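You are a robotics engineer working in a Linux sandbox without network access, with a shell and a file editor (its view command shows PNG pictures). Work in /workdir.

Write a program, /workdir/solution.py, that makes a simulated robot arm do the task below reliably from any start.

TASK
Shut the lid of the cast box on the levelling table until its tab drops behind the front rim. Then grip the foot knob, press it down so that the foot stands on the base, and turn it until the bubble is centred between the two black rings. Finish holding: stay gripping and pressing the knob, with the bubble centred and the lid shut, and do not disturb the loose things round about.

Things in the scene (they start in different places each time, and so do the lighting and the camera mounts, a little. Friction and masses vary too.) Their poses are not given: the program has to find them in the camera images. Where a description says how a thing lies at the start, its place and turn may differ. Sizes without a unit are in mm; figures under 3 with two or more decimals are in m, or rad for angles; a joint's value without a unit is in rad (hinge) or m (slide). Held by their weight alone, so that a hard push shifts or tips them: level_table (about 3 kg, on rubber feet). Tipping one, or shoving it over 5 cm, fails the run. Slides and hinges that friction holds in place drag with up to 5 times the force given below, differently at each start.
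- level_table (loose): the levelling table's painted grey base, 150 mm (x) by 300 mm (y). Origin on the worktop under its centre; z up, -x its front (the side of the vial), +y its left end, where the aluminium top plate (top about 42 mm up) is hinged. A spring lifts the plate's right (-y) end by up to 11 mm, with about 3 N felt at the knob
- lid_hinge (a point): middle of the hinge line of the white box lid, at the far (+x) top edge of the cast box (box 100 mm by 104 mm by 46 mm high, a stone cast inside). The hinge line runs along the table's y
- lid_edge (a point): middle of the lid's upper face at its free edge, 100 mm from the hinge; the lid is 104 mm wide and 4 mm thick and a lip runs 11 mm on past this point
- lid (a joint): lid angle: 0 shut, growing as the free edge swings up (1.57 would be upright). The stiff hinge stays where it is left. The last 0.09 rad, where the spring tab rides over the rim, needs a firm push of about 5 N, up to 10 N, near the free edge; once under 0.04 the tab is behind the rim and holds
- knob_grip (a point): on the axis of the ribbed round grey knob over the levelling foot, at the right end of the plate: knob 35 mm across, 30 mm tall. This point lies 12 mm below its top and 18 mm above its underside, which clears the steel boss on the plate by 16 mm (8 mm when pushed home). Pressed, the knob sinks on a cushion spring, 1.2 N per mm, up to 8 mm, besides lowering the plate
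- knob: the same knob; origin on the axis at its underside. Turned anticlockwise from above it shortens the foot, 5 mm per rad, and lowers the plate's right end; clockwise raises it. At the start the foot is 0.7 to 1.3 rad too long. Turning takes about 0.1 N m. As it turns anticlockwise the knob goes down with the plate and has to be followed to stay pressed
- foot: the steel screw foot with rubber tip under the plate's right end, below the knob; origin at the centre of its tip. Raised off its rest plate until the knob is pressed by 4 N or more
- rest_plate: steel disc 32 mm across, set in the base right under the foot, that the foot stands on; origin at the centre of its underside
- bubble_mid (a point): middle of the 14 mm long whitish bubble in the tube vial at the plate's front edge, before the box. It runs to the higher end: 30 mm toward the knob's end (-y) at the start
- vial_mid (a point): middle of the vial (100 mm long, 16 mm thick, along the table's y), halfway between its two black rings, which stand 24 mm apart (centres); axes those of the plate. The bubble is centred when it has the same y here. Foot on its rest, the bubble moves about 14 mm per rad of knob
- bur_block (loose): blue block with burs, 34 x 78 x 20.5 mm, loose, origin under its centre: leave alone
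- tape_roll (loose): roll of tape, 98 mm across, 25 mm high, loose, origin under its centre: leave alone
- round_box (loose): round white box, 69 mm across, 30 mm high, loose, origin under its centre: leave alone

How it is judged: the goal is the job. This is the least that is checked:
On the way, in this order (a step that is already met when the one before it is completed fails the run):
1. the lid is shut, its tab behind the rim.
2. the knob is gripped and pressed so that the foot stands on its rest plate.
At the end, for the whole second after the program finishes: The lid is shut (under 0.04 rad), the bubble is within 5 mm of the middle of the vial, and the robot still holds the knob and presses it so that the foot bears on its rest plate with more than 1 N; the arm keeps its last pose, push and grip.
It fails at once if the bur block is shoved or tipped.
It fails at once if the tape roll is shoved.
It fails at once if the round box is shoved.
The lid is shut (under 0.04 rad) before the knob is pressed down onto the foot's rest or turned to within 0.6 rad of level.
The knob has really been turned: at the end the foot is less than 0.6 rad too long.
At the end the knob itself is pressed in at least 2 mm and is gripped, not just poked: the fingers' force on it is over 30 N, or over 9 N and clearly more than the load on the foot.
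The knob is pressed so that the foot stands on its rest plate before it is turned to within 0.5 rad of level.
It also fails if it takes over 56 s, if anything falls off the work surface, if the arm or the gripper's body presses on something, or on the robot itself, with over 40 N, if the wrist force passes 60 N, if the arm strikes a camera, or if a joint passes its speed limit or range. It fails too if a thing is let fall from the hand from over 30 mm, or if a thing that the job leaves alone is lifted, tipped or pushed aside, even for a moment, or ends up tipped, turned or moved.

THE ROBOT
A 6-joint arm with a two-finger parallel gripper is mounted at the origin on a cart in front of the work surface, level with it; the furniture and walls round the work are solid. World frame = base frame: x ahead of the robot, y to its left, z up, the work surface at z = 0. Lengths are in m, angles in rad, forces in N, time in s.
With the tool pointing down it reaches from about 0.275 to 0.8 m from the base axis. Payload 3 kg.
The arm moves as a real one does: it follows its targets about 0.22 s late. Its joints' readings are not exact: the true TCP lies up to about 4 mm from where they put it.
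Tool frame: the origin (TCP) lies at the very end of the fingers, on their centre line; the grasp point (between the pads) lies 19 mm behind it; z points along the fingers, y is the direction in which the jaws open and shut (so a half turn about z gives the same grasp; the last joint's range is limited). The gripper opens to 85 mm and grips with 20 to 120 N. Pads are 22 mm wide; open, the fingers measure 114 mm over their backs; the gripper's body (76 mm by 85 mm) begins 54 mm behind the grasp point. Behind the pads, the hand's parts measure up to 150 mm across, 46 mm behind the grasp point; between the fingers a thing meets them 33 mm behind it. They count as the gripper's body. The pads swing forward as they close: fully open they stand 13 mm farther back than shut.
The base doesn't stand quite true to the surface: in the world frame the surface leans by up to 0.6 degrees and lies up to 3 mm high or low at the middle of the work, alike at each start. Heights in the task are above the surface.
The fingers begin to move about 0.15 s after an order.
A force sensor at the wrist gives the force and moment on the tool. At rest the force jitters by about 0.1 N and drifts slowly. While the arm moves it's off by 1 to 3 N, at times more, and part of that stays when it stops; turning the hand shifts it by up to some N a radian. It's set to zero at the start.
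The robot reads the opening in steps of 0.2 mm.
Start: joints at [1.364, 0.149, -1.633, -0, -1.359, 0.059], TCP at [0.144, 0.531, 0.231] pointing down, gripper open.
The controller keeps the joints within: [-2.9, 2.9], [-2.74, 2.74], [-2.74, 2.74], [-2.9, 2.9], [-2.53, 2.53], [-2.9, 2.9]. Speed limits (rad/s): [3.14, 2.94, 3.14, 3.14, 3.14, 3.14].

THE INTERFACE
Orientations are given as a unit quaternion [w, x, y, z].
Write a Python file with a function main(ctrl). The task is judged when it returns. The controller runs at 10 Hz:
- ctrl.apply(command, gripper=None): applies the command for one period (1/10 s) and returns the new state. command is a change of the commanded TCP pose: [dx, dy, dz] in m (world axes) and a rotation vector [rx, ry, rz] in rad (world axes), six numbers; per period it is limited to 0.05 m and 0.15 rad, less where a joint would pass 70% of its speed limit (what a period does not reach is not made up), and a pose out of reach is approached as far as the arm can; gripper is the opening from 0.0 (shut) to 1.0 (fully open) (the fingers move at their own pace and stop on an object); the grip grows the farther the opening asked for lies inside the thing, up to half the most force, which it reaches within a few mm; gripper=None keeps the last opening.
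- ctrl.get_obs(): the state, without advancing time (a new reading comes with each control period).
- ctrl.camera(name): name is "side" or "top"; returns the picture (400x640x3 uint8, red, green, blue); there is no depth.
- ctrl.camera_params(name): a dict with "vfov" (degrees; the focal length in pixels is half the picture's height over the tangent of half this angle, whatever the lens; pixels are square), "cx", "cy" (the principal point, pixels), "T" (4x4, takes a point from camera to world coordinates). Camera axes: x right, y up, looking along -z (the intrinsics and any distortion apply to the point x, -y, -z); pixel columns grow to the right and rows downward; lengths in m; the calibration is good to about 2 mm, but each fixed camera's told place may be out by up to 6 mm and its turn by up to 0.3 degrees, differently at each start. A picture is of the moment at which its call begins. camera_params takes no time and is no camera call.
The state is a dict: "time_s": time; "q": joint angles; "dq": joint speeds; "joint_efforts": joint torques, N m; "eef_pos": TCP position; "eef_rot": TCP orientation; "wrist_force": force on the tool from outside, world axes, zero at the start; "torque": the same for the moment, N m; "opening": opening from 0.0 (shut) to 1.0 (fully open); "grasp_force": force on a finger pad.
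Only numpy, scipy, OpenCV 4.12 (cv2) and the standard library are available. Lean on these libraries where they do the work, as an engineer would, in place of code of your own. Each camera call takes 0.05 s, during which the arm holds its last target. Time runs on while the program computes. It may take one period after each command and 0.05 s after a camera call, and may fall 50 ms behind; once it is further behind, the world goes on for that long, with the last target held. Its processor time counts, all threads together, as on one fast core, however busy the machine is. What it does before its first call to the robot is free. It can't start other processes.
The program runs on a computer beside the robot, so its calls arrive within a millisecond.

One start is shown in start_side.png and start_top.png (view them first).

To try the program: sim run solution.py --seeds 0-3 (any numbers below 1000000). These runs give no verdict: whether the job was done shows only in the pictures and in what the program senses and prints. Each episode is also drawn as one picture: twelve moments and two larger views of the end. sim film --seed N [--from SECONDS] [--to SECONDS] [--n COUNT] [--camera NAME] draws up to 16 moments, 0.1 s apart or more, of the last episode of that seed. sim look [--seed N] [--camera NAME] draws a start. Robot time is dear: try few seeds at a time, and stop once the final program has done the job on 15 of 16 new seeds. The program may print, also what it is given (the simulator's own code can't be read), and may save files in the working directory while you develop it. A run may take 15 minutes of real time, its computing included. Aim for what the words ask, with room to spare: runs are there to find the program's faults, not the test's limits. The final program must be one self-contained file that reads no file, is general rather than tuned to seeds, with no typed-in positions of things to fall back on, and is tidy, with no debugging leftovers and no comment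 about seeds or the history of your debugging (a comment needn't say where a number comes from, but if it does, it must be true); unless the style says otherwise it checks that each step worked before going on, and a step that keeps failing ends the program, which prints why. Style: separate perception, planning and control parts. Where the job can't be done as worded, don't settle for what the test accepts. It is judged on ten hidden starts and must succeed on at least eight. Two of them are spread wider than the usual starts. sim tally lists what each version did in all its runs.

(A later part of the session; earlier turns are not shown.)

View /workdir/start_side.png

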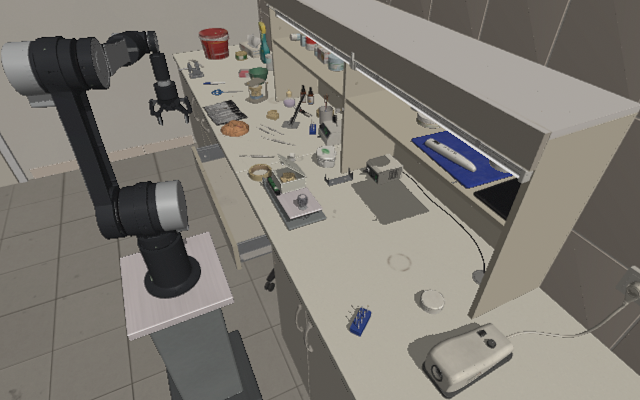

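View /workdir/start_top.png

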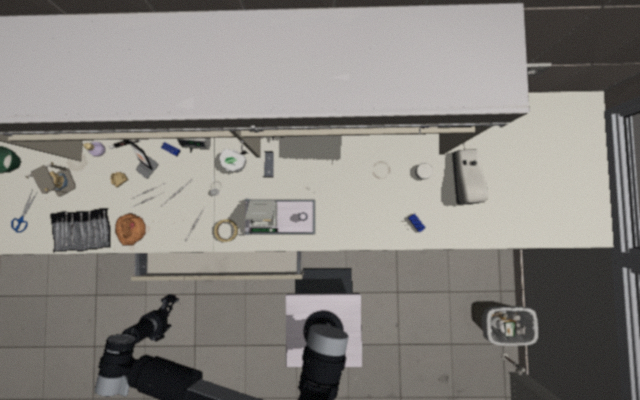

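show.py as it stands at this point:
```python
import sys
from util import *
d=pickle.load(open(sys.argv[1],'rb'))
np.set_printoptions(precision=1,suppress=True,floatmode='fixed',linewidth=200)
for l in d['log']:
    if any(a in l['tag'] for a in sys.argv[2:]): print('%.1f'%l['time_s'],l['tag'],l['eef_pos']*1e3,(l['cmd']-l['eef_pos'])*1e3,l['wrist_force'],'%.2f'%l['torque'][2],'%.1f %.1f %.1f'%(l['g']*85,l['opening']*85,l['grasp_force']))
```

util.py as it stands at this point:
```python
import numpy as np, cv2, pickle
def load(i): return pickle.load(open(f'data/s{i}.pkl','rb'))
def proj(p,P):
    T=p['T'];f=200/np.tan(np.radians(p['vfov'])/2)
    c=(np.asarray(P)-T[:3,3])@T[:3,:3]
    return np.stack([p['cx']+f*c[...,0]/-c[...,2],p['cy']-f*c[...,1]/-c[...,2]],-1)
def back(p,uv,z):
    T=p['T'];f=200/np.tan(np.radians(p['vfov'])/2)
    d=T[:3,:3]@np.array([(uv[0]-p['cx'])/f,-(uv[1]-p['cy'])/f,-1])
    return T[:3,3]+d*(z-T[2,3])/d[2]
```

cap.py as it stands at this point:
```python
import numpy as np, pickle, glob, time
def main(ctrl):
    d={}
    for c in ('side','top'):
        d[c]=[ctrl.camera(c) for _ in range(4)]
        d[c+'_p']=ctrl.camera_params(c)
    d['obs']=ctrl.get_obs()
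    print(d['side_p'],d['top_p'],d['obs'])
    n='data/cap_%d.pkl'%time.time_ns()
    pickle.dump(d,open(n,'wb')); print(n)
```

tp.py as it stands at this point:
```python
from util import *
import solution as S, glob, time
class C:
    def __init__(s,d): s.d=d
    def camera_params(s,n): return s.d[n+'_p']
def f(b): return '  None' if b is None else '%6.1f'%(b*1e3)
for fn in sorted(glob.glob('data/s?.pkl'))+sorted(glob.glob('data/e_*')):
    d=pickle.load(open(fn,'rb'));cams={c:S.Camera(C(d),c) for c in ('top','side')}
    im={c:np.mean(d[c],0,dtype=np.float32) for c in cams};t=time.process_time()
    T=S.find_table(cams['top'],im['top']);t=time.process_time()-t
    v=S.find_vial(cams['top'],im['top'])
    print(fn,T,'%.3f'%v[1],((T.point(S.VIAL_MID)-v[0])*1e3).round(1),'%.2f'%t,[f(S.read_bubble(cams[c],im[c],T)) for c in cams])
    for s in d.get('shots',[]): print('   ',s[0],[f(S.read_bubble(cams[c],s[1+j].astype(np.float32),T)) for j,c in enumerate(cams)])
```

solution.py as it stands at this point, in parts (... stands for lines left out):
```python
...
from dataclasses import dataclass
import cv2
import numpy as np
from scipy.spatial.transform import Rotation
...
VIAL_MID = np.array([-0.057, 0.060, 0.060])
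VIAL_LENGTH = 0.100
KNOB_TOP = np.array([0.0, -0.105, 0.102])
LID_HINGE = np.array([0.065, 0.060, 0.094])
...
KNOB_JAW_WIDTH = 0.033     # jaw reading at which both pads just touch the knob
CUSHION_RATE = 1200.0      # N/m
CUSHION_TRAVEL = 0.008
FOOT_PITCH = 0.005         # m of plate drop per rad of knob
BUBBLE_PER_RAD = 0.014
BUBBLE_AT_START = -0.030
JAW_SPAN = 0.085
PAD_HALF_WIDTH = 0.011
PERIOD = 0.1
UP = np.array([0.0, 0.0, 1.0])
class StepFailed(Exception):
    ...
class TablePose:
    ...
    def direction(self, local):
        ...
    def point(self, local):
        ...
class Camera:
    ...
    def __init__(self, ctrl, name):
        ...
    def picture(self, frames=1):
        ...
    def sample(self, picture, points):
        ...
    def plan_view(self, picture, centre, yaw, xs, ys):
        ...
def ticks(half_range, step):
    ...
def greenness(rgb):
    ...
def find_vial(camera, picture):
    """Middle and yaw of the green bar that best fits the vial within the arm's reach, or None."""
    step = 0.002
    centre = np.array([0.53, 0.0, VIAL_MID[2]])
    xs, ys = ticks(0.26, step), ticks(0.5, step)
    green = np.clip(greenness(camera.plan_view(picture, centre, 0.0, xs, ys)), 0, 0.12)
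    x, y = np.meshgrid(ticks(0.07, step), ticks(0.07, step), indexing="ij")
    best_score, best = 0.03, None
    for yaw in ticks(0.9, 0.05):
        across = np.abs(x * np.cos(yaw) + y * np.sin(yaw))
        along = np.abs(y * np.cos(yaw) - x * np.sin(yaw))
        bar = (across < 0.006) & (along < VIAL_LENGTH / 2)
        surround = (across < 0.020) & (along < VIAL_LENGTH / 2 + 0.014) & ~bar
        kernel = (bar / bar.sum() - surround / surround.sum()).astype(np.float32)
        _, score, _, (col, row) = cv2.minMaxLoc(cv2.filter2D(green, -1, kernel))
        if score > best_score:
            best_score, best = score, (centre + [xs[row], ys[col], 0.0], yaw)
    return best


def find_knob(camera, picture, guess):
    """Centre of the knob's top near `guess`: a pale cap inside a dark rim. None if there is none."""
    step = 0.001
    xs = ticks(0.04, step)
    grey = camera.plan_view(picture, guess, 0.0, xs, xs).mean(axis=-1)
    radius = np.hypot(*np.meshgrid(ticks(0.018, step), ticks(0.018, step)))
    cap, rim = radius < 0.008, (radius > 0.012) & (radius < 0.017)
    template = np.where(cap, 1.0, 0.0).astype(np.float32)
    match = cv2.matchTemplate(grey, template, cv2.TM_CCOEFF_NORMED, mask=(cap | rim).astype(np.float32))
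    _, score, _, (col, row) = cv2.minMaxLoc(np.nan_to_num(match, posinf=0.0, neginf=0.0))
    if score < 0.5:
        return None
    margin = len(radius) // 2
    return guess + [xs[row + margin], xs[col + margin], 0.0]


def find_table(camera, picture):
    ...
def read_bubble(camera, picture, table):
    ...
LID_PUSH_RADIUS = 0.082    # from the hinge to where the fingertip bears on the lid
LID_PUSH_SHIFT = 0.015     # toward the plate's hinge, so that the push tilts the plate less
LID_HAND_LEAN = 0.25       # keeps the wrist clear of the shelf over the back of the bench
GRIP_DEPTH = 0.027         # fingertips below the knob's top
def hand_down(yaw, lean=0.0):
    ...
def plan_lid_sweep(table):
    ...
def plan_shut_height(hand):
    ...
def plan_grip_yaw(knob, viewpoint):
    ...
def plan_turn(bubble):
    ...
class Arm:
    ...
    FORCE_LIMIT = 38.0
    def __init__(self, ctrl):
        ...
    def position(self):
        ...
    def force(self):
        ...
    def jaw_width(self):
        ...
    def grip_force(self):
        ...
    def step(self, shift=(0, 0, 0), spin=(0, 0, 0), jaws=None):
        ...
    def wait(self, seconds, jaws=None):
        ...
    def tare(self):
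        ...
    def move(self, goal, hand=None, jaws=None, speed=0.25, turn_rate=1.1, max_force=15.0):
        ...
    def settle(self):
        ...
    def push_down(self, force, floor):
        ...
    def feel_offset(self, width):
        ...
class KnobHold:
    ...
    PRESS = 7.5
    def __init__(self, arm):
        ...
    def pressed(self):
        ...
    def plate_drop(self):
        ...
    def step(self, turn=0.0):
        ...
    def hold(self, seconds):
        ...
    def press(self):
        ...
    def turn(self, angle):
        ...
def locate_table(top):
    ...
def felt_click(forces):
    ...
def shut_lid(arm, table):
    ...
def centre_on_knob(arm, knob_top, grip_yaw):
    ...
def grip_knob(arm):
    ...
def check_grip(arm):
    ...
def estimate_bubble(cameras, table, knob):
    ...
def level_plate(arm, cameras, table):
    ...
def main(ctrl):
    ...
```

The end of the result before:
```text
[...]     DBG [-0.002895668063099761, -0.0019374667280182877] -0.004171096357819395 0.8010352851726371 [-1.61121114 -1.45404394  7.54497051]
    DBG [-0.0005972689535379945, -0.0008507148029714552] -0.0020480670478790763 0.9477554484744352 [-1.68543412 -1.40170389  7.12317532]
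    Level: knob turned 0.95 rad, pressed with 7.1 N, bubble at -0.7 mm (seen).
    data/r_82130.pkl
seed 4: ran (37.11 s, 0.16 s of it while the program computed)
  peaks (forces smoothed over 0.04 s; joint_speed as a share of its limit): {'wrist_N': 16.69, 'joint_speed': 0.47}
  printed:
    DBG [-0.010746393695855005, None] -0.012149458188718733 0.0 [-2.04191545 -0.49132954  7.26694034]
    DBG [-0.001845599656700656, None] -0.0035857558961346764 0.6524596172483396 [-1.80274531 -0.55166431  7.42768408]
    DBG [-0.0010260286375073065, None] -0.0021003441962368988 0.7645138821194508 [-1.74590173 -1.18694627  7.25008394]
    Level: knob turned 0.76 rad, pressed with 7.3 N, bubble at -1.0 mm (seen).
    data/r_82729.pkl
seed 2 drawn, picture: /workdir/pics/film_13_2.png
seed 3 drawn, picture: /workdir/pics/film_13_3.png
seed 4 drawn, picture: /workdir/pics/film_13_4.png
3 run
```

```bash
cd /workdir; python3 show.py data/r_82130.pkl push_down wait settle feel grip level | awk '!($2~/feel/ && $(NF-1)>47)'; cat > ends.py <<'E'
from util import *
import sys, solution as S
class C:
    def __init__(s,d): s.d=d
    def camera_params(s,n): return s.d[n+'_p']
t=[]
for f in sys.argv[1:]:
    d=pickle.load(open(f,'rb'));T=S.find_table(S.Camera(C(d),'top'),np.mean([p[1] for p in d['pics'][:3]],0,dtype=np.float32))
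    T0=T.point(S.VIAL_MID);col=[];print(f,T.origin.round(3),round(T.yaw,2))
    for c in ('top','side'):
        u,v=proj(d[c+'_p'],T.point([-.03,.04,.06])).astype(int)
        col.append(cv2.resize(d['end'][c][v-30:v+30,u-30:u+30,::-1],None,fx=8,fy=8,interpolation=cv2.INTER_CUBIC))
    t.append(cv2.vconcat(col))
while len(t)%4: t.append(t[0]*0)
cv2.imwrite('z.png',cv2.vconcat([cv2.hconcat(t[k:k+4]) for k in range(0,len(t),4)]))
E
python3 ends.py data/r_*
```

View /workdir/z.png

```text
3.9 shut_lid.settle [547.3 117.4 189.4] [ -0.1  -1.0 -11.0] [ 0.7  0.4 -0.0] 0.01 0.0 0.0 0.0
4.0 shut_lid.settle [547.0 117.4 182.9] [ 0.2 -1.0 -4.4] [ 0.5 -0.7 -0.5] -0.01 0.0 0.0 0.0
4.1 shut_lid.settle [547.2 117.5 180.8] [ 0.0 -1.1 -2.3] [ 0.0 -0.4 -0.0] 0.00 0.0 0.0 0.0
4.2 shut_lid.settle [547.3 117.6 180.1] [-0.1 -1.2 -1.6] [ 0.3 -0.2 -0.1] -0.00 0.0 0.0 0.0
4.3 shut_lid.settle [547.3 117.5 179.6] [-0.0 -1.1 -1.1] [ 0.0 -0.3 -0.1] -0.00 0.0 0.0 0.0
4.4 shut_lid.settle [547.4 117.0 179.4] [-0.1 -0.6 -0.9] [-0.2 -0.3 -0.0] -0.01 0.0 0.0 0.0
4.5 shut_lid.settle [547.3 116.9 179.2] [-0.1 -0.5 -0.8] [-0.3 -0.2 -0.2] 0.01 0.0 0.0 0.0
4.6 shut_lid.settle [547.3 116.8 179.2] [-0.1 -0.4 -0.7] [-0.3 -0.4 -0.0] 0.01 0.0 0.0 0.0
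7.6 shut_lid.wait [474.9 111.8 120.5] [-2.0 -0.6 -7.5] [-0.9 -1.2  2.1] -0.05 0.0 0.0 1.0
7.7 shut_lid.wait [474.2 111.8 118.0] [-1.3 -0.5 -5.0] [-0.9 -1.4  2.3] -0.03 0.0 0.0 1.0
7.8 shut_lid.wait [473.5 111.7 115.9] [-0.7 -0.4 -2.9] [-1.3 -1.3  2.4] -0.03 0.0 0.0 1.0
7.9 shut_lid.push_down [473.2 111.6 114.6] [-0.4 -0.3 -2.3] [-1.4 -0.9  2.4] -0.02 0.0 0.0 1.0
8.0 shut_lid.push_down [473.1 111.6 113.9] [-0.3 -0.3 -2.1] [-1.5 -0.8  2.5] -0.01 0.0 0.0 1.0
8.1 shut_lid.push_down [473.0 111.6 113.2] [-0.2 -0.3 -2.0] [-1.2 -0.9  2.5] -0.01 0.0 0.0 1.0
8.2 shut_lid.push_down [473.0 111.5 112.5] [-0.1 -0.3 -1.9] [-1.7 -0.7  2.1] -0.01 0.0 0.0 1.0
8.3 shut_lid.push_down [472.9 111.5 111.8] [-0.1 -0.3 -1.8] [-1.5 -0.8  2.3] -0.01 0.0 0.0 1.0
8.4 shut_lid.push_down [472.9 111.5 111.2] [-0.1 -0.3 -1.8] [-1.3 -0.8  2.1] -0.01 0.0 0.0 1.0
8.5 shut_lid.push_down [472.9 111.5 110.6] [-0.1 -0.3 -1.8] [-1.1 -0.5  2.2] -0.02 0.0 0.0 1.0
8.6 shut_lid.push_down [472.9 111.5 110.0] [-0.1 -0.3 -1.8] [-1.5 -0.4  2.1] -0.02 0.0 0.0 1.0
8.7 shut_lid.push_down [472.9 111.5 109.4] [-0.1 -0.3 -1.8] [-1.6 -0.4  2.0] -0.01 0.0 0.0 1.0
8.8 shut_lid.push_down [472.9 111.5 108.7] [-0.1 -0.2 -1.8] [-1.5 -0.5  2.0] -0.01 0.0 0.0 1.0
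8.9 shut_lid.push_down [472.9 111.5 108.1] [-0.1 -0.3 -1.8] [-1.4 -0.6  2.1] -0.01 0.0 0.0 1.0
9.0 shut_lid.push_down [472.9 111.5 107.5] [-0.1 -0.3 -1.8] [-1.3 -0.6  1.9] -0.02 0.0 0.0 1.0
9.1 shut_lid.push_down [472.9 111.5 106.9] [-0.1 -0.2 -1.8] [-1.3 -0.7  2.1] -0.01 0.0 0.0 1.0
9.2 shut_lid.push_down [472.9 111.5 106.4] [-0.1 -0.3 -1.8] [-1.7 -0.5  2.1] -0.02 0.0 0.0 1.0
9.3 shut_lid.push_down [472.9 111.5 105.7] [-0.0 -0.2 -1.8] [-1.8 -0.9  2.2] -0.02 0.0 0.0 1.0
9.4 shut_lid.push_down [472.9 111.5 105.2] [-0.1 -0.2 -1.8] [-2.0 -0.6  2.2] -0.02 0.0 0.0 1.1
9.5 shut_lid.push_down [472.9 111.5 104.6] [-0.1 -0.3 -1.8] [-1.6 -0.8  2.3] -0.02 0.0 0.0 1.0
9.6 shut_lid.push_down [472.9 111.5 103.9] [-0.0 -0.3 -1.8] [-1.6 -0.8  2.3] -0.02 0.0 0.0 1.0
9.7 shut_lid.push_down [472.9 111.5 103.3] [-0.0 -0.3 -1.8] [-2.1 -0.9  3.0] -0.03 0.0 0.0 1.4
9.8 shut_lid.push_down [472.9 111.5 102.8] [-0.0 -0.2 -1.8] [-2.7 -1.1  4.1] -0.02 0.0 0.0 1.9
9.9 shut_lid.push_down [472.8 111.4 102.2] [ 0.0 -0.2 -1.8] [-3.1 -1.6  4.3] -0.06 0.0 0.0 2.0
10.0 shut_lid.push_down [472.9 111.5 101.6] [-0.0 -0.2 -1.8] [-3.0 -1.0  3.8] -0.04 0.0 0.0 1.8
10.1 shut_lid.push_down [472.9 111.5 101.0] [-0.1 -0.3 -1.8] [-2.6 -0.9  3.1] -0.03 0.0 0.0 1.5
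10.2 shut_lid.push_down [472.9 111.5 100.3] [-0.1 -0.3 -1.7] [-1.7 -1.2  2.4] -0.04 0.0 0.0 1.2
10.3 shut_lid.push_down [472.9 111.6  99.7] [-0.1 -0.3 -1.7] [-1.7 -1.5  2.0] -0.04 0.0 0.0 1.0
10.4 shut_lid.push_down [472.9 111.6  99.1] [-0.1 -0.4 -1.7] [-1.6 -1.3  1.3] -0.04 0.0 0.0 0.8
10.5 shut_lid.push_down [472.9 111.7  98.5] [-0.1 -0.4 -1.7] [-1.3 -1.1  1.4] -0.03 0.0 0.0 0.7
10.6 shut_lid.push_down [473.0 111.5  98.0] [-0.1 -0.2 -1.8] [-1.5 -0.2  1.1] 0.02 0.0 -0.0 0.7
10.7 shut_lid.push_down [473.0 111.5  97.4] [-0.1 -0.2 -1.8] [-1.3 -0.2  1.3] 0.00 0.0 -0.0 0.9
10.8 shut_lid.push_down [473.0 111.5  96.8] [-0.1 -0.3 -1.8] [-1.6 -0.3  2.1] -0.01 0.0 -0.0 1.1
10.9 shut_lid.push_down [473.0 111.5  96.3] [-0.1 -0.2 -2.0] [-2.6 -2.8  5.3] -0.10 0.0 0.0 2.6
11.0 shut_lid.push_down [473.0 111.3  95.9] [-0.2 -0.1 -2.2] [-3.5 -3.8  7.6] -0.14 0.0 0.0 3.7
11.1 shut_lid.push_down [473.1 111.1  95.4] [-0.2  0.1 -2.0] [-3.4 -5.8  9.1] -0.23 0.0 0.0 4.6
11.2 shut_lid.push_down [473.1 111.0  95.1] [-0.2  0.3 -1.9] [-4.1 -7.5 10.8] -0.29 0.0 0.0 5.4
11.3 shut_lid.push_down [473.1 110.9  94.8] [-0.3  0.4 -1.9] [-4.7 -8.8 11.8] -0.35 0.0 0.0 6.0
11.4 shut_lid.push_down [473.1 110.8  94.6] [-0.3  0.4 -2.0] [-5.3 -9.5 14.2] -0.37 0.0 0.0 7.2
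14.7 centre_on_knob.settle [490.1 -67.8  76.1] [-0.1 -0.2 -1.0] [-0.4 -0.0 -0.2] -0.00 74.0 74.1 0.0
14.8 centre_on_knob.settle [490.2 -67.8  75.9] [-0.2 -0.2 -0.9] [-0.4 -0.2 -0.3] -0.01 74.0 73.9 0.0
17.6 centre_on_knob.feel_offset [490.1 -67.7  75.6] [-0.1 -0.3 -0.6] [-1.4  3.7  0.1] -0.00 45.1 46.4 2.1
17.7 centre_on_knob.wait [490.0 -67.7  75.6] [-0.0 -0.3 -0.5] [-2.6  6.7 -1.5] -0.00 74.0 45.3 3.6
17.8 centre_on_knob.wait [490.1 -67.7  75.6] [-0.1 -0.3 -0.6] [-0.1  0.6  0.1] -0.01 74.0 51.0 0.0
20.2 centre_on_knob.settle [485.5 -65.0  72.0] [2.2 4.1 3.1] [-0.3 -0.3 -0.6] -0.01 74.0 73.9 0.0
20.3 centre_on_knob.settle [485.8 -63.6  72.3] [1.9 2.7 2.7] [-0.7  0.0 -0.8] -0.01 74.0 73.9 0.0
20.4 centre_on_knob.settle [486.9 -62.4  73.6] [0.8 1.4 1.4] [-0.2 -0.6 -0.7] -0.02 74.0 73.9 0.0
20.5 centre_on_knob.settle [487.5 -61.5  74.6] [0.2 0.6 0.4] [-0.2 -0.5 -0.1] 0.01 74.0 73.9 0.0
20.6 centre_on_knob.settle [487.7 -61.0  75.1] [-0.0  0.1 -0.1] [-0.0 -0.3 -0.4] 0.00 74.0 73.9 0.0
20.7 centre_on_knob.settle [487.9 -60.8  75.4] [-0.2 -0.2 -0.3] [-0.4 -0.5 -0.3] -0.01 74.0 73.9 0.0
20.8 centre_on_knob.settle [487.9 -60.7  75.5] [-0.2 -0.3 -0.4] [-0.2 -0.4 -0.2] -0.01 74.0 73.9 0.0
23.6 centre_on_knob.feel_offset [487.9 -60.7  75.6] [-0.2 -0.3 -0.5] [ 0.0 -0.3 -0.2] 0.00 45.1 46.4 0.0
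23.7 centre_on_knob.feel_offset [488.0 -60.7  75.6] [-0.3 -0.3 -0.5] [-0.1 -0.3 -0.3] -0.01 43.9 45.0 0.0
23.8 centre_on_knob.feel_offset [488.0 -60.7  75.6] [-0.3 -0.3 -0.5] [ 0.0 -0.2 -0.2] -0.01 42.7 43.9 0.0
23.9 centre_on_knob.feel_offset [488.0 -60.7  75.6] [-0.3 -0.3 -0.5] [-0.0 -0.2 -0.1] -0.00 41.5 42.7 0.0
24.0 centre_on_knob.feel_offset [488.0 -60.7  75.6] [-0.3 -0.3 -0.5] [ 0.1 -0.3 -0.2] 0.00 40.3 41.6 0.0
24.1 centre_on_knob.feel_offset [488.0 -60.7  75.6] [-0.3 -0.3 -0.5] [-0.0 -0.3 -0.3] 0.00 39.1 40.4 0.0
24.2 centre_on_knob.feel_offset [488.0 -60.7  75.6] [-0.3 -0.3 -0.5] [-0.1 -0.4 -0.3] -0.00 37.9 39.0 0.0
24.3 centre_on_knob.feel_offset [487.9 -60.7  75.6] [-0.2 -0.3 -0.5] [ 0.0 -0.4 -0.1] -0.00 36.7 37.9 0.0
24.4 centre_on_knob.feel_offset [488.0 -60.7  75.6] [-0.3 -0.3 -0.5] [-0.1 -0.3 -0.3] 0.01 35.5 36.7 0.0
24.5 centre_on_knob.feel_offset [488.0 -60.7  75.6] [-0.3 -0.3 -0.5] [-0.0 -0.3 -0.1] -0.01 34.3 35.6 0.0
24.6 centre_on_knob.feel_offset [488.0 -60.7  75.6] [-0.3 -0.3 -0.5] [-0.0 -0.2 -0.1] -0.01 33.1 34.4 0.0
24.7 centre_on_knob.feel_offset [487.9 -60.7  75.6] [-0.2 -0.3 -0.5] [-1.5 -0.9 -0.2] 0.01 31.9 33.3 0.8
24.8 centre_on_knob.wait [487.9 -60.7  75.5] [-0.2 -0.2 -0.5] [-3.6 -1.8  0.3] -0.00 39.3 32.3 16.7
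24.9 centre_on_knob.wait [487.9 -60.7  75.6] [-0.2 -0.3 -0.5] [-0.1 -0.5 -0.3] -0.01 39.3 37.9 0.0
25.2 centre_on_knob.settle [488.0 -60.7  75.6] [-0.3 -0.3 -0.5] [ 0.0 -0.3 -0.3] -0.01 39.3 39.3 0.0
25.3 grip_knob.wait [488.0 -60.7  75.6] [-0.3 -0.3 -0.5] [-0.2 -0.2 -0.3] -0.00 39.0 39.3 0.0
25.4 grip_knob.wait [487.9 -60.7  75.5] [-0.3 -0.3 -0.5] [-0.1 -0.2 -0.3] -0.01 39.0 39.0 0.0
25.5 grip_knob.tare [488.0 -60.7  75.6] [-0.3 -0.3 -0.5] [-0.2 -0.2 -0.2] 0.01 39.0 39.0 0.0
25.6 grip_knob.tare [488.0 -60.7  75.6] [-0.3 -0.3 -0.5] [-0.1 -0.2 -0.3] -0.00 39.0 39.0 0.0
25.7 grip_knob.tare [488.0 -60.7  75.6] [-0.3 -0.3 -0.5] [-0.1 -0.3 -0.2] 0.00 39.0 39.0 0.0
25.8 grip_knob.step [488.0 -60.7  75.6] [-0.3 -0.3 -0.5] [-0.2 -0.3 -0.4] 0.00 36.0 39.0 0.0
25.9 grip_knob.step [488.0 -60.7  75.6] [-0.3 -0.3 -0.5] [-0.2 -0.1 -0.2] 0.01 34.5 36.3 0.0
26.0 grip_knob.step [488.0 -60.7  75.6] [-0.3 -0.3 -0.5] [-0.2 -0.2 -0.3] -0.01 33.0 34.6 0.0
26.1 grip_knob.step [487.9 -60.7  75.6] [-0.3 -0.3 -0.5] [-2.0 -0.9 -0.2] 0.01 31.5 33.0 1.0
26.2 grip_knob.step [487.9 -60.7  75.5] [-0.2 -0.2 -0.5] [-3.6 -1.6  0.2] -0.01 30.0 32.1 24.4
26.3 grip_knob.step [487.9 -60.7  75.5] [-0.2 -0.3 -0.5] [-3.6 -1.9  0.3] -0.00 28.5 31.2 55.8
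26.4 grip_knob.step [487.9 -60.7  75.5] [-0.2 -0.2 -0.5] [-3.7 -1.8  0.1] 0.01 27.0 30.9 59.5
26.5 grip_knob.wait [487.9 -60.7  75.5] [-0.2 -0.2 -0.5] [-3.9 -1.8  0.3] 0.01 16.5 30.9 59.5
26.6 grip_knob.wait [487.9 -60.7  75.5] [-0.2 -0.3 -0.5] [-3.8 -1.8  0.4] -0.01 16.5 30.9 59.5
26.7 grip_knob.wait [487.9 -60.7  75.6] [-0.2 -0.2 -0.5] [-3.7 -1.8  0.3] 0.01 16.5 30.9 59.5
26.8 level_plate.press [487.9 -60.7  75.6] [-0.3 -0.3 -1.2] [-3.7 -1.8  0.3] 0.00 16.5 30.9 59.5
26.9 level_plate.press [487.9 -60.7  75.5] [-0.4 -0.3 -1.9] [-3.7 -1.9  0.3] -0.01 16.5 30.9 59.5
27.0 level_plate.press [487.8 -60.7  75.5] [-0.4 -0.3 -2.6] [-3.3 -1.9  0.6] -0.00 16.5 30.9 59.5
27.1 level_plate.press [487.6 -60.7  75.3] [-0.3 -0.3 -3.0] [ 2.3 -2.2  0.7] -0.00 16.5 30.9 59.8
27.2 level_plate.press [487.7 -60.7  75.1] [-0.3 -0.3 -3.6] [ 0.8 -2.4  0.7] 0.01 16.5 30.9 59.8
27.3 level_plate.press [487.7 -60.7  74.6] [-0.3 -0.3 -3.8] [ 0.0 -3.2  1.1] 0.00 16.5 30.9 59.9
27.4 level_plate.press [487.7 -60.8  74.3] [-0.4 -0.2 -4.1] [-0.6 -1.4  0.8] -0.01 16.5 30.9 59.9
27.5 level_plate.press [487.8 -60.9  73.8] [-0.4 -0.2 -4.4] [-1.6 -2.2  0.8] -0.02 16.5 30.9 59.9
27.6 level_plate.press [487.8 -60.9  72.4] [-0.4 -0.2 -3.7] [-0.8 -5.3  1.7] -0.01 16.5 30.9 59.9
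27.7 level_plate.press [487.8 -61.0  71.0] [-0.4 -0.3 -3.0] [-1.0 -8.1  3.0] -0.02 16.5 30.9 60.0
27.8 level_plate.press [487.8 -61.1  70.3] [-0.4 -0.4 -2.8] [-1.2 -7.0  3.0] -0.02 16.5 30.9 60.0
27.9 level_plate.press [487.8 -61.2  69.6] [-0.4 -0.5 -2.8] [-1.1 -7.3  2.8] -0.02 16.5 30.9 60.0
28.0 level_plate.press [487.8 -61.2  69.0] [-0.5 -0.7 -2.9] [-1.5 -8.7  3.0] -0.02 16.5 30.9 60.1
28.1 level_plate.press [487.8 -61.2  68.3] [-0.5 -1.0 -2.9] [ -1.7 -10.0   3.3] -0.04 16.5 30.9 60.1
28.2 level_plate.press [487.9 -61.2  67.7] [-0.5 -1.3 -2.8] [ -1.9 -10.9   3.6] -0.01 16.5 30.9 60.1
28.3 level_plate.press [487.9 -61.3  67.2] [-0.5 -1.5 -2.8] [ -2.0 -10.1   4.1] -0.03 16.5 30.9 60.2
28.4 level_plate.press [487.9 -61.4  66.6] [-0.5 -1.7 -2.7] [-2.0 -8.5  4.8] -0.03 16.5 30.9 60.2
28.5 level_plate.press [487.9 -61.4  66.1] [-0.6 -2.0 -2.5] [-2.3 -8.6  5.2] -0.03 16.5 30.9 60.3
28.6 level_plate.press [487.9 -61.4  65.7] [-0.6 -2.3 -2.4] [-2.6 -9.0  5.4] -0.07 16.5 30.9 60.3
28.7 level_plate.press [487.9 -61.4  65.4] [-0.7 -2.6 -2.3] [-2.8 -9.1  5.8] -0.07 16.5 30.9 60.3
28.8 level_plate.press [487.9 -61.4  65.1] [-0.7 -2.8 -2.2] [-3.0 -9.2  6.2] -0.08 16.5 30.9 60.4
28.9 level_plate.press [487.9 -61.4  64.9] [-0.8 -3.2 -2.1] [-3.1 -9.6  6.3] -0.09 16.5 30.9 60.4
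29.0 level_plate.press [487.9 -61.4  64.7] [-0.8 -3.4 -2.0] [-2.9 -9.6  6.7] -0.10 16.5 30.9 60.4
29.1 level_plate.hold [487.9 -61.4  64.5] [-0.8 -3.8 -1.9] [-2.9 -9.8  6.8] -0.10 16.5 30.9 60.4
29.2 level_plate.hold [487.9 -61.4  64.5] [-0.9 -4.0 -1.9] [-2.9 -8.8  6.9] -0.09 16.5 30.9 60.4
29.3 level_plate.hold [487.9 -61.6  64.4] [-1.0 -4.1 -1.8] [-2.7 -3.1  7.0] -0.09 16.5 30.9 60.3
29.4 level_plate.hold [487.9 -61.7  64.4] [-1.0 -4.1 -1.8] [-2.4 -1.6  7.0] -0.09 16.5 30.9 60.3
29.5 level_plate.hold [487.9 -61.7  64.4] [-1.0 -4.0 -1.8] [-2.3 -0.6  6.8] -0.08 16.5 30.9 60.4
29.6 level_plate.hold [487.9 -61.7  64.3] [-1.1 -4.0 -1.8] [-2.1 -0.1  6.9] -0.08 16.5 30.9 60.4
29.7 level_plate.hold [487.9 -61.7  64.3] [-1.1 -4.0 -1.8] [-1.9 -0.1  6.9] -0.09 16.5 30.9 60.4
29.8 level_plate.hold [487.9 -61.8  64.3] [-1.1 -4.0 -1.8] [-1.8  0.0  7.0] -0.08 16.5 30.9 60.4
30.0 level_plate.turn [487.9 -61.8  64.3] [-1.1 -4.0 -2.0] [-1.9 -0.1  7.3] -0.08 16.5 30.9 60.4
30.1 level_plate.turn [487.9 -61.8  64.2] [-1.1 -4.0 -2.1] [-1.8 -0.1  7.2] -0.09 16.5 30.9 60.4
30.2 level_plate.turn [487.9 -61.8  64.1] [-1.1 -4.0 -2.3] [-2.3 -0.6  7.0] -0.08 16.5 30.9 60.4
30.3 level_plate.turn [487.8 -61.8  64.0] [-1.1 -4.0 -2.4] [-2.5 -1.4  6.5] -0.08 16.5 30.9 60.4
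30.4 level_plate.turn [487.8 -61.8  64.0] [-1.1 -3.9 -2.7] [-2.2 -1.8  6.3] -0.09 16.5 30.9 60.4
30.5 level_plate.turn [487.8 -61.8  63.8] [-1.1 -3.9 -2.9] [-2.5 -0.8  5.9] -0.10 16.5 30.9 60.4
30.6 level_plate.turn [487.8 -61.9  63.3] [-1.1 -3.9 -2.7] [-2.2 -2.1  7.1] -0.09 16.5 30.9 60.4
30.7 level_plate.turn [487.7 -61.9  62.8] [-1.1 -3.9 -2.5] [-1.8 -1.3  8.0] -0.08 16.5 30.9 60.4
30.8 level_plate.turn [487.7 -62.0  62.5] [-1.1 -3.8 -2.4] [-1.8 -1.3  7.9] -0.09 16.5 30.9 60.4
30.9 level_plate.turn [487.7 -62.0  62.2] [-1.1 -3.8 -2.4] [-1.6 -2.1  7.4] -0.09 16.5 30.9 60.4
31.0 level_plate.turn [487.6 -62.0  62.0] [-1.0 -3.8 -2.4] [-1.9 -1.2  7.5] -0.09 16.5 30.9 60.4
31.1 level_plate.turn [487.6 -62.1  61.8] [-1.0 -3.7 -2.4] [-2.0 -2.3  7.4] -0.10 16.5 30.9 60.4
31.2 level_plate.turn [487.6 -62.1  61.5] [-1.0 -3.8 -2.4] [-2.3 -1.8  7.4] -0.10 16.5 30.9 60.4
31.3 level_plate.turn [487.6 -62.1  61.3] [-1.1 -3.7 -2.4] [-1.9 -2.6  7.0] -0.10 16.5 30.9 60.4
31.4 level_plate.turn [487.6 -62.2  61.0] [-1.0 -3.7 -2.4] [-1.9 -2.3  7.3] -0.09 16.5 30.9 60.4
31.5 level_plate.turn [487.5 -62.2  60.8] [-1.0 -3.7 -2.3] [-1.6 -1.7  7.0] -0.10 16.5 30.9 60.4
31.6 level_plate.turn [487.5 -62.2  60.6] [-1.0 -3.6 -2.4] [-2.0 -2.3  7.5] -0.10 16.5 30.9 60.4
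31.7 level_plate.hold [487.5 -62.3  60.3] [-1.0 -3.6 -2.1] [-1.5 -3.0  7.6] -0.09 16.5 30.9 60.4
31.8 level_plate.hold [487.5 -62.3  60.2] [-1.0 -3.7 -2.0] [-1.9 -2.4  7.2] -0.10 16.5 30.9 60.4
31.9 level_plate.hold [487.5 -62.3  60.1] [-1.0 -3.7 -1.9] [-1.6 -2.1  6.8] -0.09 16.5 30.9 60.4
32.0 level_plate.hold [487.5 -62.3  60.1] [-1.0 -3.7 -1.9] [-1.7 -1.8  7.1] -0.09 16.5 30.9 60.4
32.1 level_plate.hold [487.5 -62.3  60.1] [-1.0 -3.7 -1.9] [-1.8 -1.7  7.3] -0.08 16.5 30.9 60.4
32.2 level_plate.hold [487.5 -62.3  60.0] [-1.0 -3.7 -1.9] [-1.8 -1.7  7.3] -0.07 16.5 30.9 60.4
32.3 level_plate.hold [487.5 -62.3  60.1] [-1.0 -3.7 -1.9] [-1.7 -1.7  7.2] -0.08 16.5 30.9 60.4
32.4 level_plate.hold [487.5 -62.3  60.0] [-1.0 -3.7 -1.9] [-1.7 -1.7  7.3] -0.09 16.5 30.9 60.4
32.6 level_plate.turn [487.5 -62.3  60.0] [-1.0 -3.7 -2.1] [-1.7 -2.1  7.2] -0.08 16.5 30.9 60.4
32.7 level_plate.turn [487.5 -62.4  60.0] [-1.0 -3.7 -2.3] [-1.7 -1.8  7.5] -0.10 16.5 30.9 60.4
32.8 level_plate.turn [487.5 -62.4  59.9] [-1.0 -3.6 -2.5] [-2.1 -1.8  7.7] -0.09 16.5 30.9 60.4
32.9 level_plate.hold [487.5 -62.4  59.8] [-1.0 -3.6 -2.4] [-2.3 -2.4  7.3] -0.10 16.5 30.9 60.3
33.0 level_plate.hold [487.5 -62.4  59.8] [-1.0 -3.6 -2.4] [-2.6 -2.0  7.1] -0.09 16.5 30.9 60.3
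33.1 level_plate.hold [487.5 -62.4  59.8] [-1.1 -3.6 -2.3] [-2.3 -1.8  7.3] -0.10 16.5 30.9 60.3
33.2 level_plate.hold [487.5 -62.4  59.7] [-1.1 -3.6 -2.3] [-2.3 -1.8  6.7] -0.09 16.5 30.9 60.3
33.3 level_plate.hold [487.4 -62.4  59.7] [-1.1 -3.6 -2.3] [-1.9 -2.0  7.1] -0.08 16.5 30.9 60.3
33.4 level_plate.hold [487.5 -62.4  59.7] [-1.1 -3.6 -2.3] [-1.8 -1.9  7.0] -0.09 16.5 30.9 60.3
33.5 level_plate.hold [487.4 -62.4  59.7] [-1.1 -3.6 -2.3] [-1.7 -1.8  7.0] -0.09 16.5 30.9 60.3
33.6 level_plate.hold [487.4 -62.4  59.6] [-1.1 -3.6 -2.2] [-1.8 -1.6  6.9] -0.08 16.5 30.9 60.3
data/r_66892.pkl [ 0.579 -0.051 -0.   ] -0.33
data/r_82130.pkl [0.483 0.037 0.   ] 0.07
data/r_82729.pkl [ 0.483  0.041 -0.   ] -0.34
```

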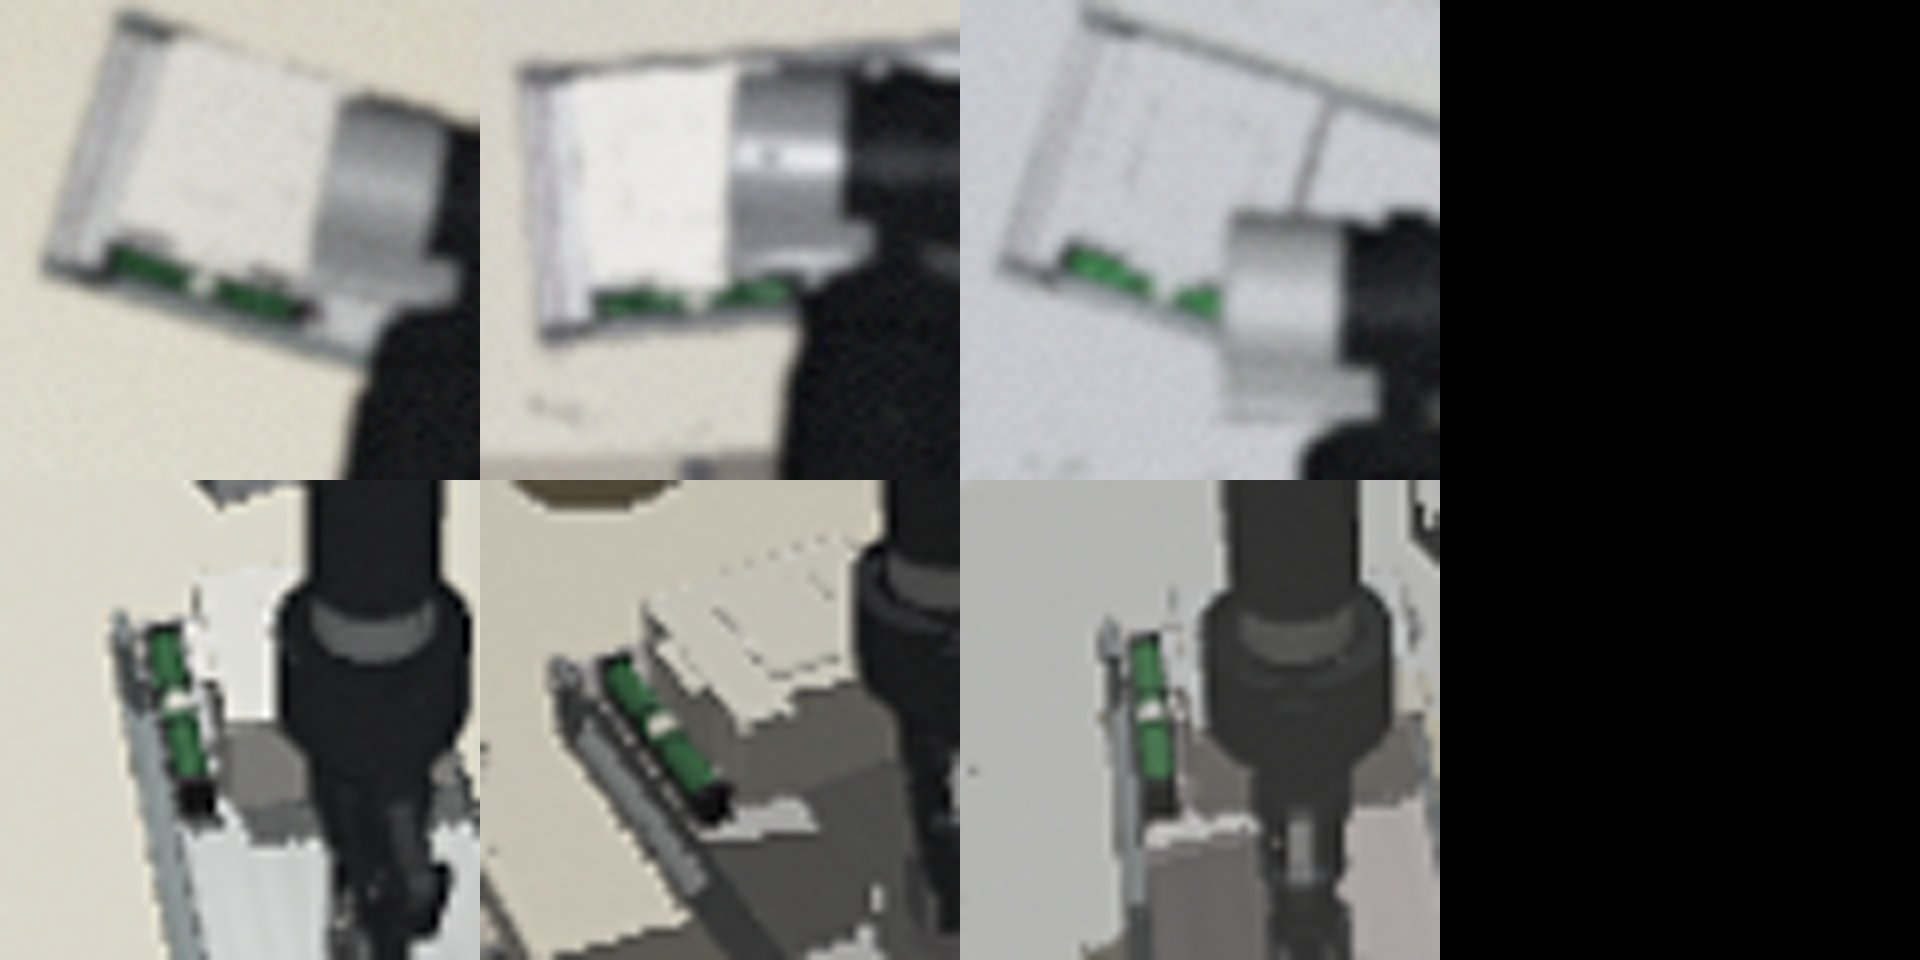

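```bash
cd /workdir; cat > cap.py <<'E'
import numpy as np, pickle
def main(ctrl):
    d={'top':[ctrl.camera('top') for _ in range(3)],'side':[ctrl.camera('side')]}
    for c in ('top','side'): d[c+'_p']=ctrl.camera_params(c)
    pickle.dump(d,open('data/c_%d.pkl'%(d['top_p']['T'][0,3]*1e6%1e5),'wb'))
E
sim run cap.py --seeds 10-29 | tail -1
cat > tp.py <<'E'
from util import *
import glob, types
src=open('solution.py').read().replace("    return best\n","    SC['v']=best_score\n    return best\n").replace("    if score < 0.5:","    SC['k']=score\n    if score < 0.5:")
import sys
S=types.ModuleType('S');sys.modules['S']=S;S.SC={};exec(src,S.__dict__)
class C:
    def __init__(s,d): s.d=d
    def camera_params(s,n): return s.d[n+'_p']
def f(b): return '  None' if b is None else '%6.1f'%(b*1e3)
for fn in sorted(glob.glob('data/s?.pkl'))+sorted(glob.glob('data/c_*')):
    d=pickle.load(open(fn,'rb'));cams={c:S.Camera(C(d),c) for c in ('top','side')}
    im={c:np.mean(d[c],0,dtype=np.float32) for c in cams}
    T=S.find_table(cams['top'],im['top']);sc=dict(S.SC)
    if T is None: print(fn,'FAIL',sc);continue
    v=S.find_vial(cams['top'],im['top']);u,w=proj(d['top_p'],v[0]).astype(int);m=im['top'].copy();m[w-18:w+18,u-18:u+18]=128;S.find_vial(cams['top'],m)
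    print(fn,T.origin[:2].round(3),'%.2f'%T.yaw,((T.point(S.VIAL_MID)-v[0])*1e3).round(1)[:2],'vial %.3f other %.3f knob %.2f'%(sc['v'],S.SC['v'],sc['k']),[f(S.read_bubble(cams[c],im[c],T)) for c in cams])
d=load(0);p=d['side_p']
for z in (.36,.38,.40,.42): print(z,proj(p,[.546,-.087,z]))
for x,z in ((.70,.5),(.71,.48),(.72,.46),(.69,.52)): print(x,z,proj(p,[x,-.47,z]),proj(d['top_p'],[x,-.47,z]))
cv2.imwrite('z.png',cv2.hconcat([cv2.resize(d['side'][0][110:230,440:580,::-1],None,fx=6,fy=6),cv2.resize(d['top'][0][70:190,400:540,::-1],None,fx=6,fy=6)]))
E
python3 tp.py
```

View /workdir/z.png

```text
20 run
data/s0.pkl [0.584 0.011] -0.39 [0.  0.1] vial 0.074 other 0.031 knob 0.88 [' -29.8', ' -27.7']
data/s1.pkl [0.537 0.093] 0.35 [-1.4  1.7] vial 0.084 other 0.033 knob 0.80 [' -29.8', ' -29.4']
data/s2.pkl [ 0.579 -0.051] -0.33 [-0.   2.1] vial 0.069 other 0.032 knob 0.88 [' -29.7', ' -28.3']
data/s3.pkl [0.483 0.037] 0.07 [-0.3  0.7] vial 0.060 other 0.031 knob 0.91 [' -30.1', ' -28.8']
data/s4.pkl [0.483 0.041] -0.34 [0. 1.] vial 0.083 other 0.030 knob 0.93 [' -30.1', ' -29.2']
data/s5.pkl [ 0.569 -0.062] 0.29 [-1.   1.4] vial 0.076 other 0.030 knob 0.75 [' -30.4', ' -30.7']
data/s6.pkl [0.599 0.007] -0.10 [0. 0.] vial 0.055 other 0.030 knob 0.80 [' -30.0', ' -29.9']
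data/s7.pkl [0.494 0.13 ] -0.23 [ 0.  -0.4] vial 0.078 other 0.031 knob 0.94 [' -30.3', ' -28.3']
data/c_51725.pkl [0.494 0.103] -0.34 [0. 1.] vial 0.075 other 0.033 knob 0.90 [' -29.6', ' -28.9']
data/c_52188.pkl [0.527 0.074] 0.19 [-0.1  0.1] vial 0.079 other 0.030 knob 0.80 [' -30.1', ' -30.0']
data/c_54684.pkl [ 0.513 -0.071] -0.13 [-0.4  2. ] vial 0.087 other 0.030 knob 0.76 [' -30.3', ' -29.2']
data/c_56898.pkl [0.542 0.051] 0.28 [-1.8  2.6] vial 0.074 other 0.032 knob 0.82 [' -29.6', ' -29.0']
data/c_58070.pkl [ 0.483 -0.   ] -0.38 [0.1 2.8] vial 0.082 other 0.031 knob 0.89 [' -29.2', ' -28.7']
data/c_59717.pkl [ 0.513 -0.045] 0.17 [-1.2  2.3] vial 0.051 other 0.030 knob 0.89 [' -29.5', ' -29.8']
data/c_60658.pkl [0.49  0.033] 0.22 [-0.5  0.9] vial 0.057 other 0.030 knob 0.84 [' -30.2', ' -28.6']
data/c_61821.pkl [0.597 0.039] -0.27 [-0.1  2.2] vial 0.076 other 0.030 knob 0.78 [' -29.7', ' -28.4']
data/c_62246.pkl [0.517 0.207] -0.35 [0. 1.] vial 0.061 other 0.030 knob 0.93 [' -29.5', ' -28.2']
data/c_62627.pkl [ 0.507 -0.077] -0.11 [-1.   4.2] vial 0.072 other 0.030 knob 0.88 ['  None', ' -28.2']
data/c_64118.pkl [ 0.487 -0.016] -0.32 [-0.   1.1] vial 0.084 other 0.033 knob 0.92 [' -29.9', ' -29.6']
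data/c_69221.pkl [0.518 0.055] -0.15 [ 0.2 -1.1] vial 0.086 other 0.032 knob 0.80 [' -30.0', ' -29.6']
data/c_69845.pkl [ 0.524 -0.004] -0.28 [ 0.  -0.1] vial 0.050 other 0.030 knob 0.77 [' -30.3', '  None']
data/c_77814.pkl [ 0.535 -0.108] -0.11 [-0.8  3.3] vial 0.071 other 0.030 knob 0.79 [' -30.2', ' -29.4']
data/c_79282.pkl [ 0.479 -0.085] 0.00 [-0.3  0.9] vial 0.080 other 0.030 knob 0.74 [' -30.9', ' -29.5']
data/c_79826.pkl [0.49  0.134] -0.33 [-0. -1.] vial 0.059 other 0.030 knob 0.91 [' -30.1', ' -29.0']
data/c_80454.pkl [0.509 0.066] -0.18 [-0.2  1.5] vial 0.076 other 0.032 knob 0.91 [' -30.0', ' -29.0']
data/c_80932.pkl [0.588 0.085] 0.38 [-0.8  0.9] vial 0.052 other 0.030 knob 0.85 [' -29.2', ' -30.5']
data/c_83216.pkl [0.495 0.05 ] 0.12 [-0.4  0.9] vial 0.074 other 0.030 knob 0.94 [' -30.1', ' -29.1']
data/c_87246.pkl [ 0.499 -0.028] 0.01 [-0.5  1.5] vial 0.083 other 0.032 knob 0.80 [' -30.2', ' -29.6']
0.36 [334.48320658 151.02540496]
0.38 [334.4581175  144.97057446]
0.4 [334.43245628 138.77766915]
0.42 [334.40620313 132.44191154]
0.7 0.5 [487.77717345 155.41627598] [487.58153099 143.3919759 ]
0.71 0.48 [488.89418585 162.13664383] [484.02384194 141.58212663]
0.72 0.46 [489.9690036  168.60315272] [480.61424416 139.84761357]
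0.69 0.52 [486.61543195 148.42680107] [491.29717369 145.28217855]
```

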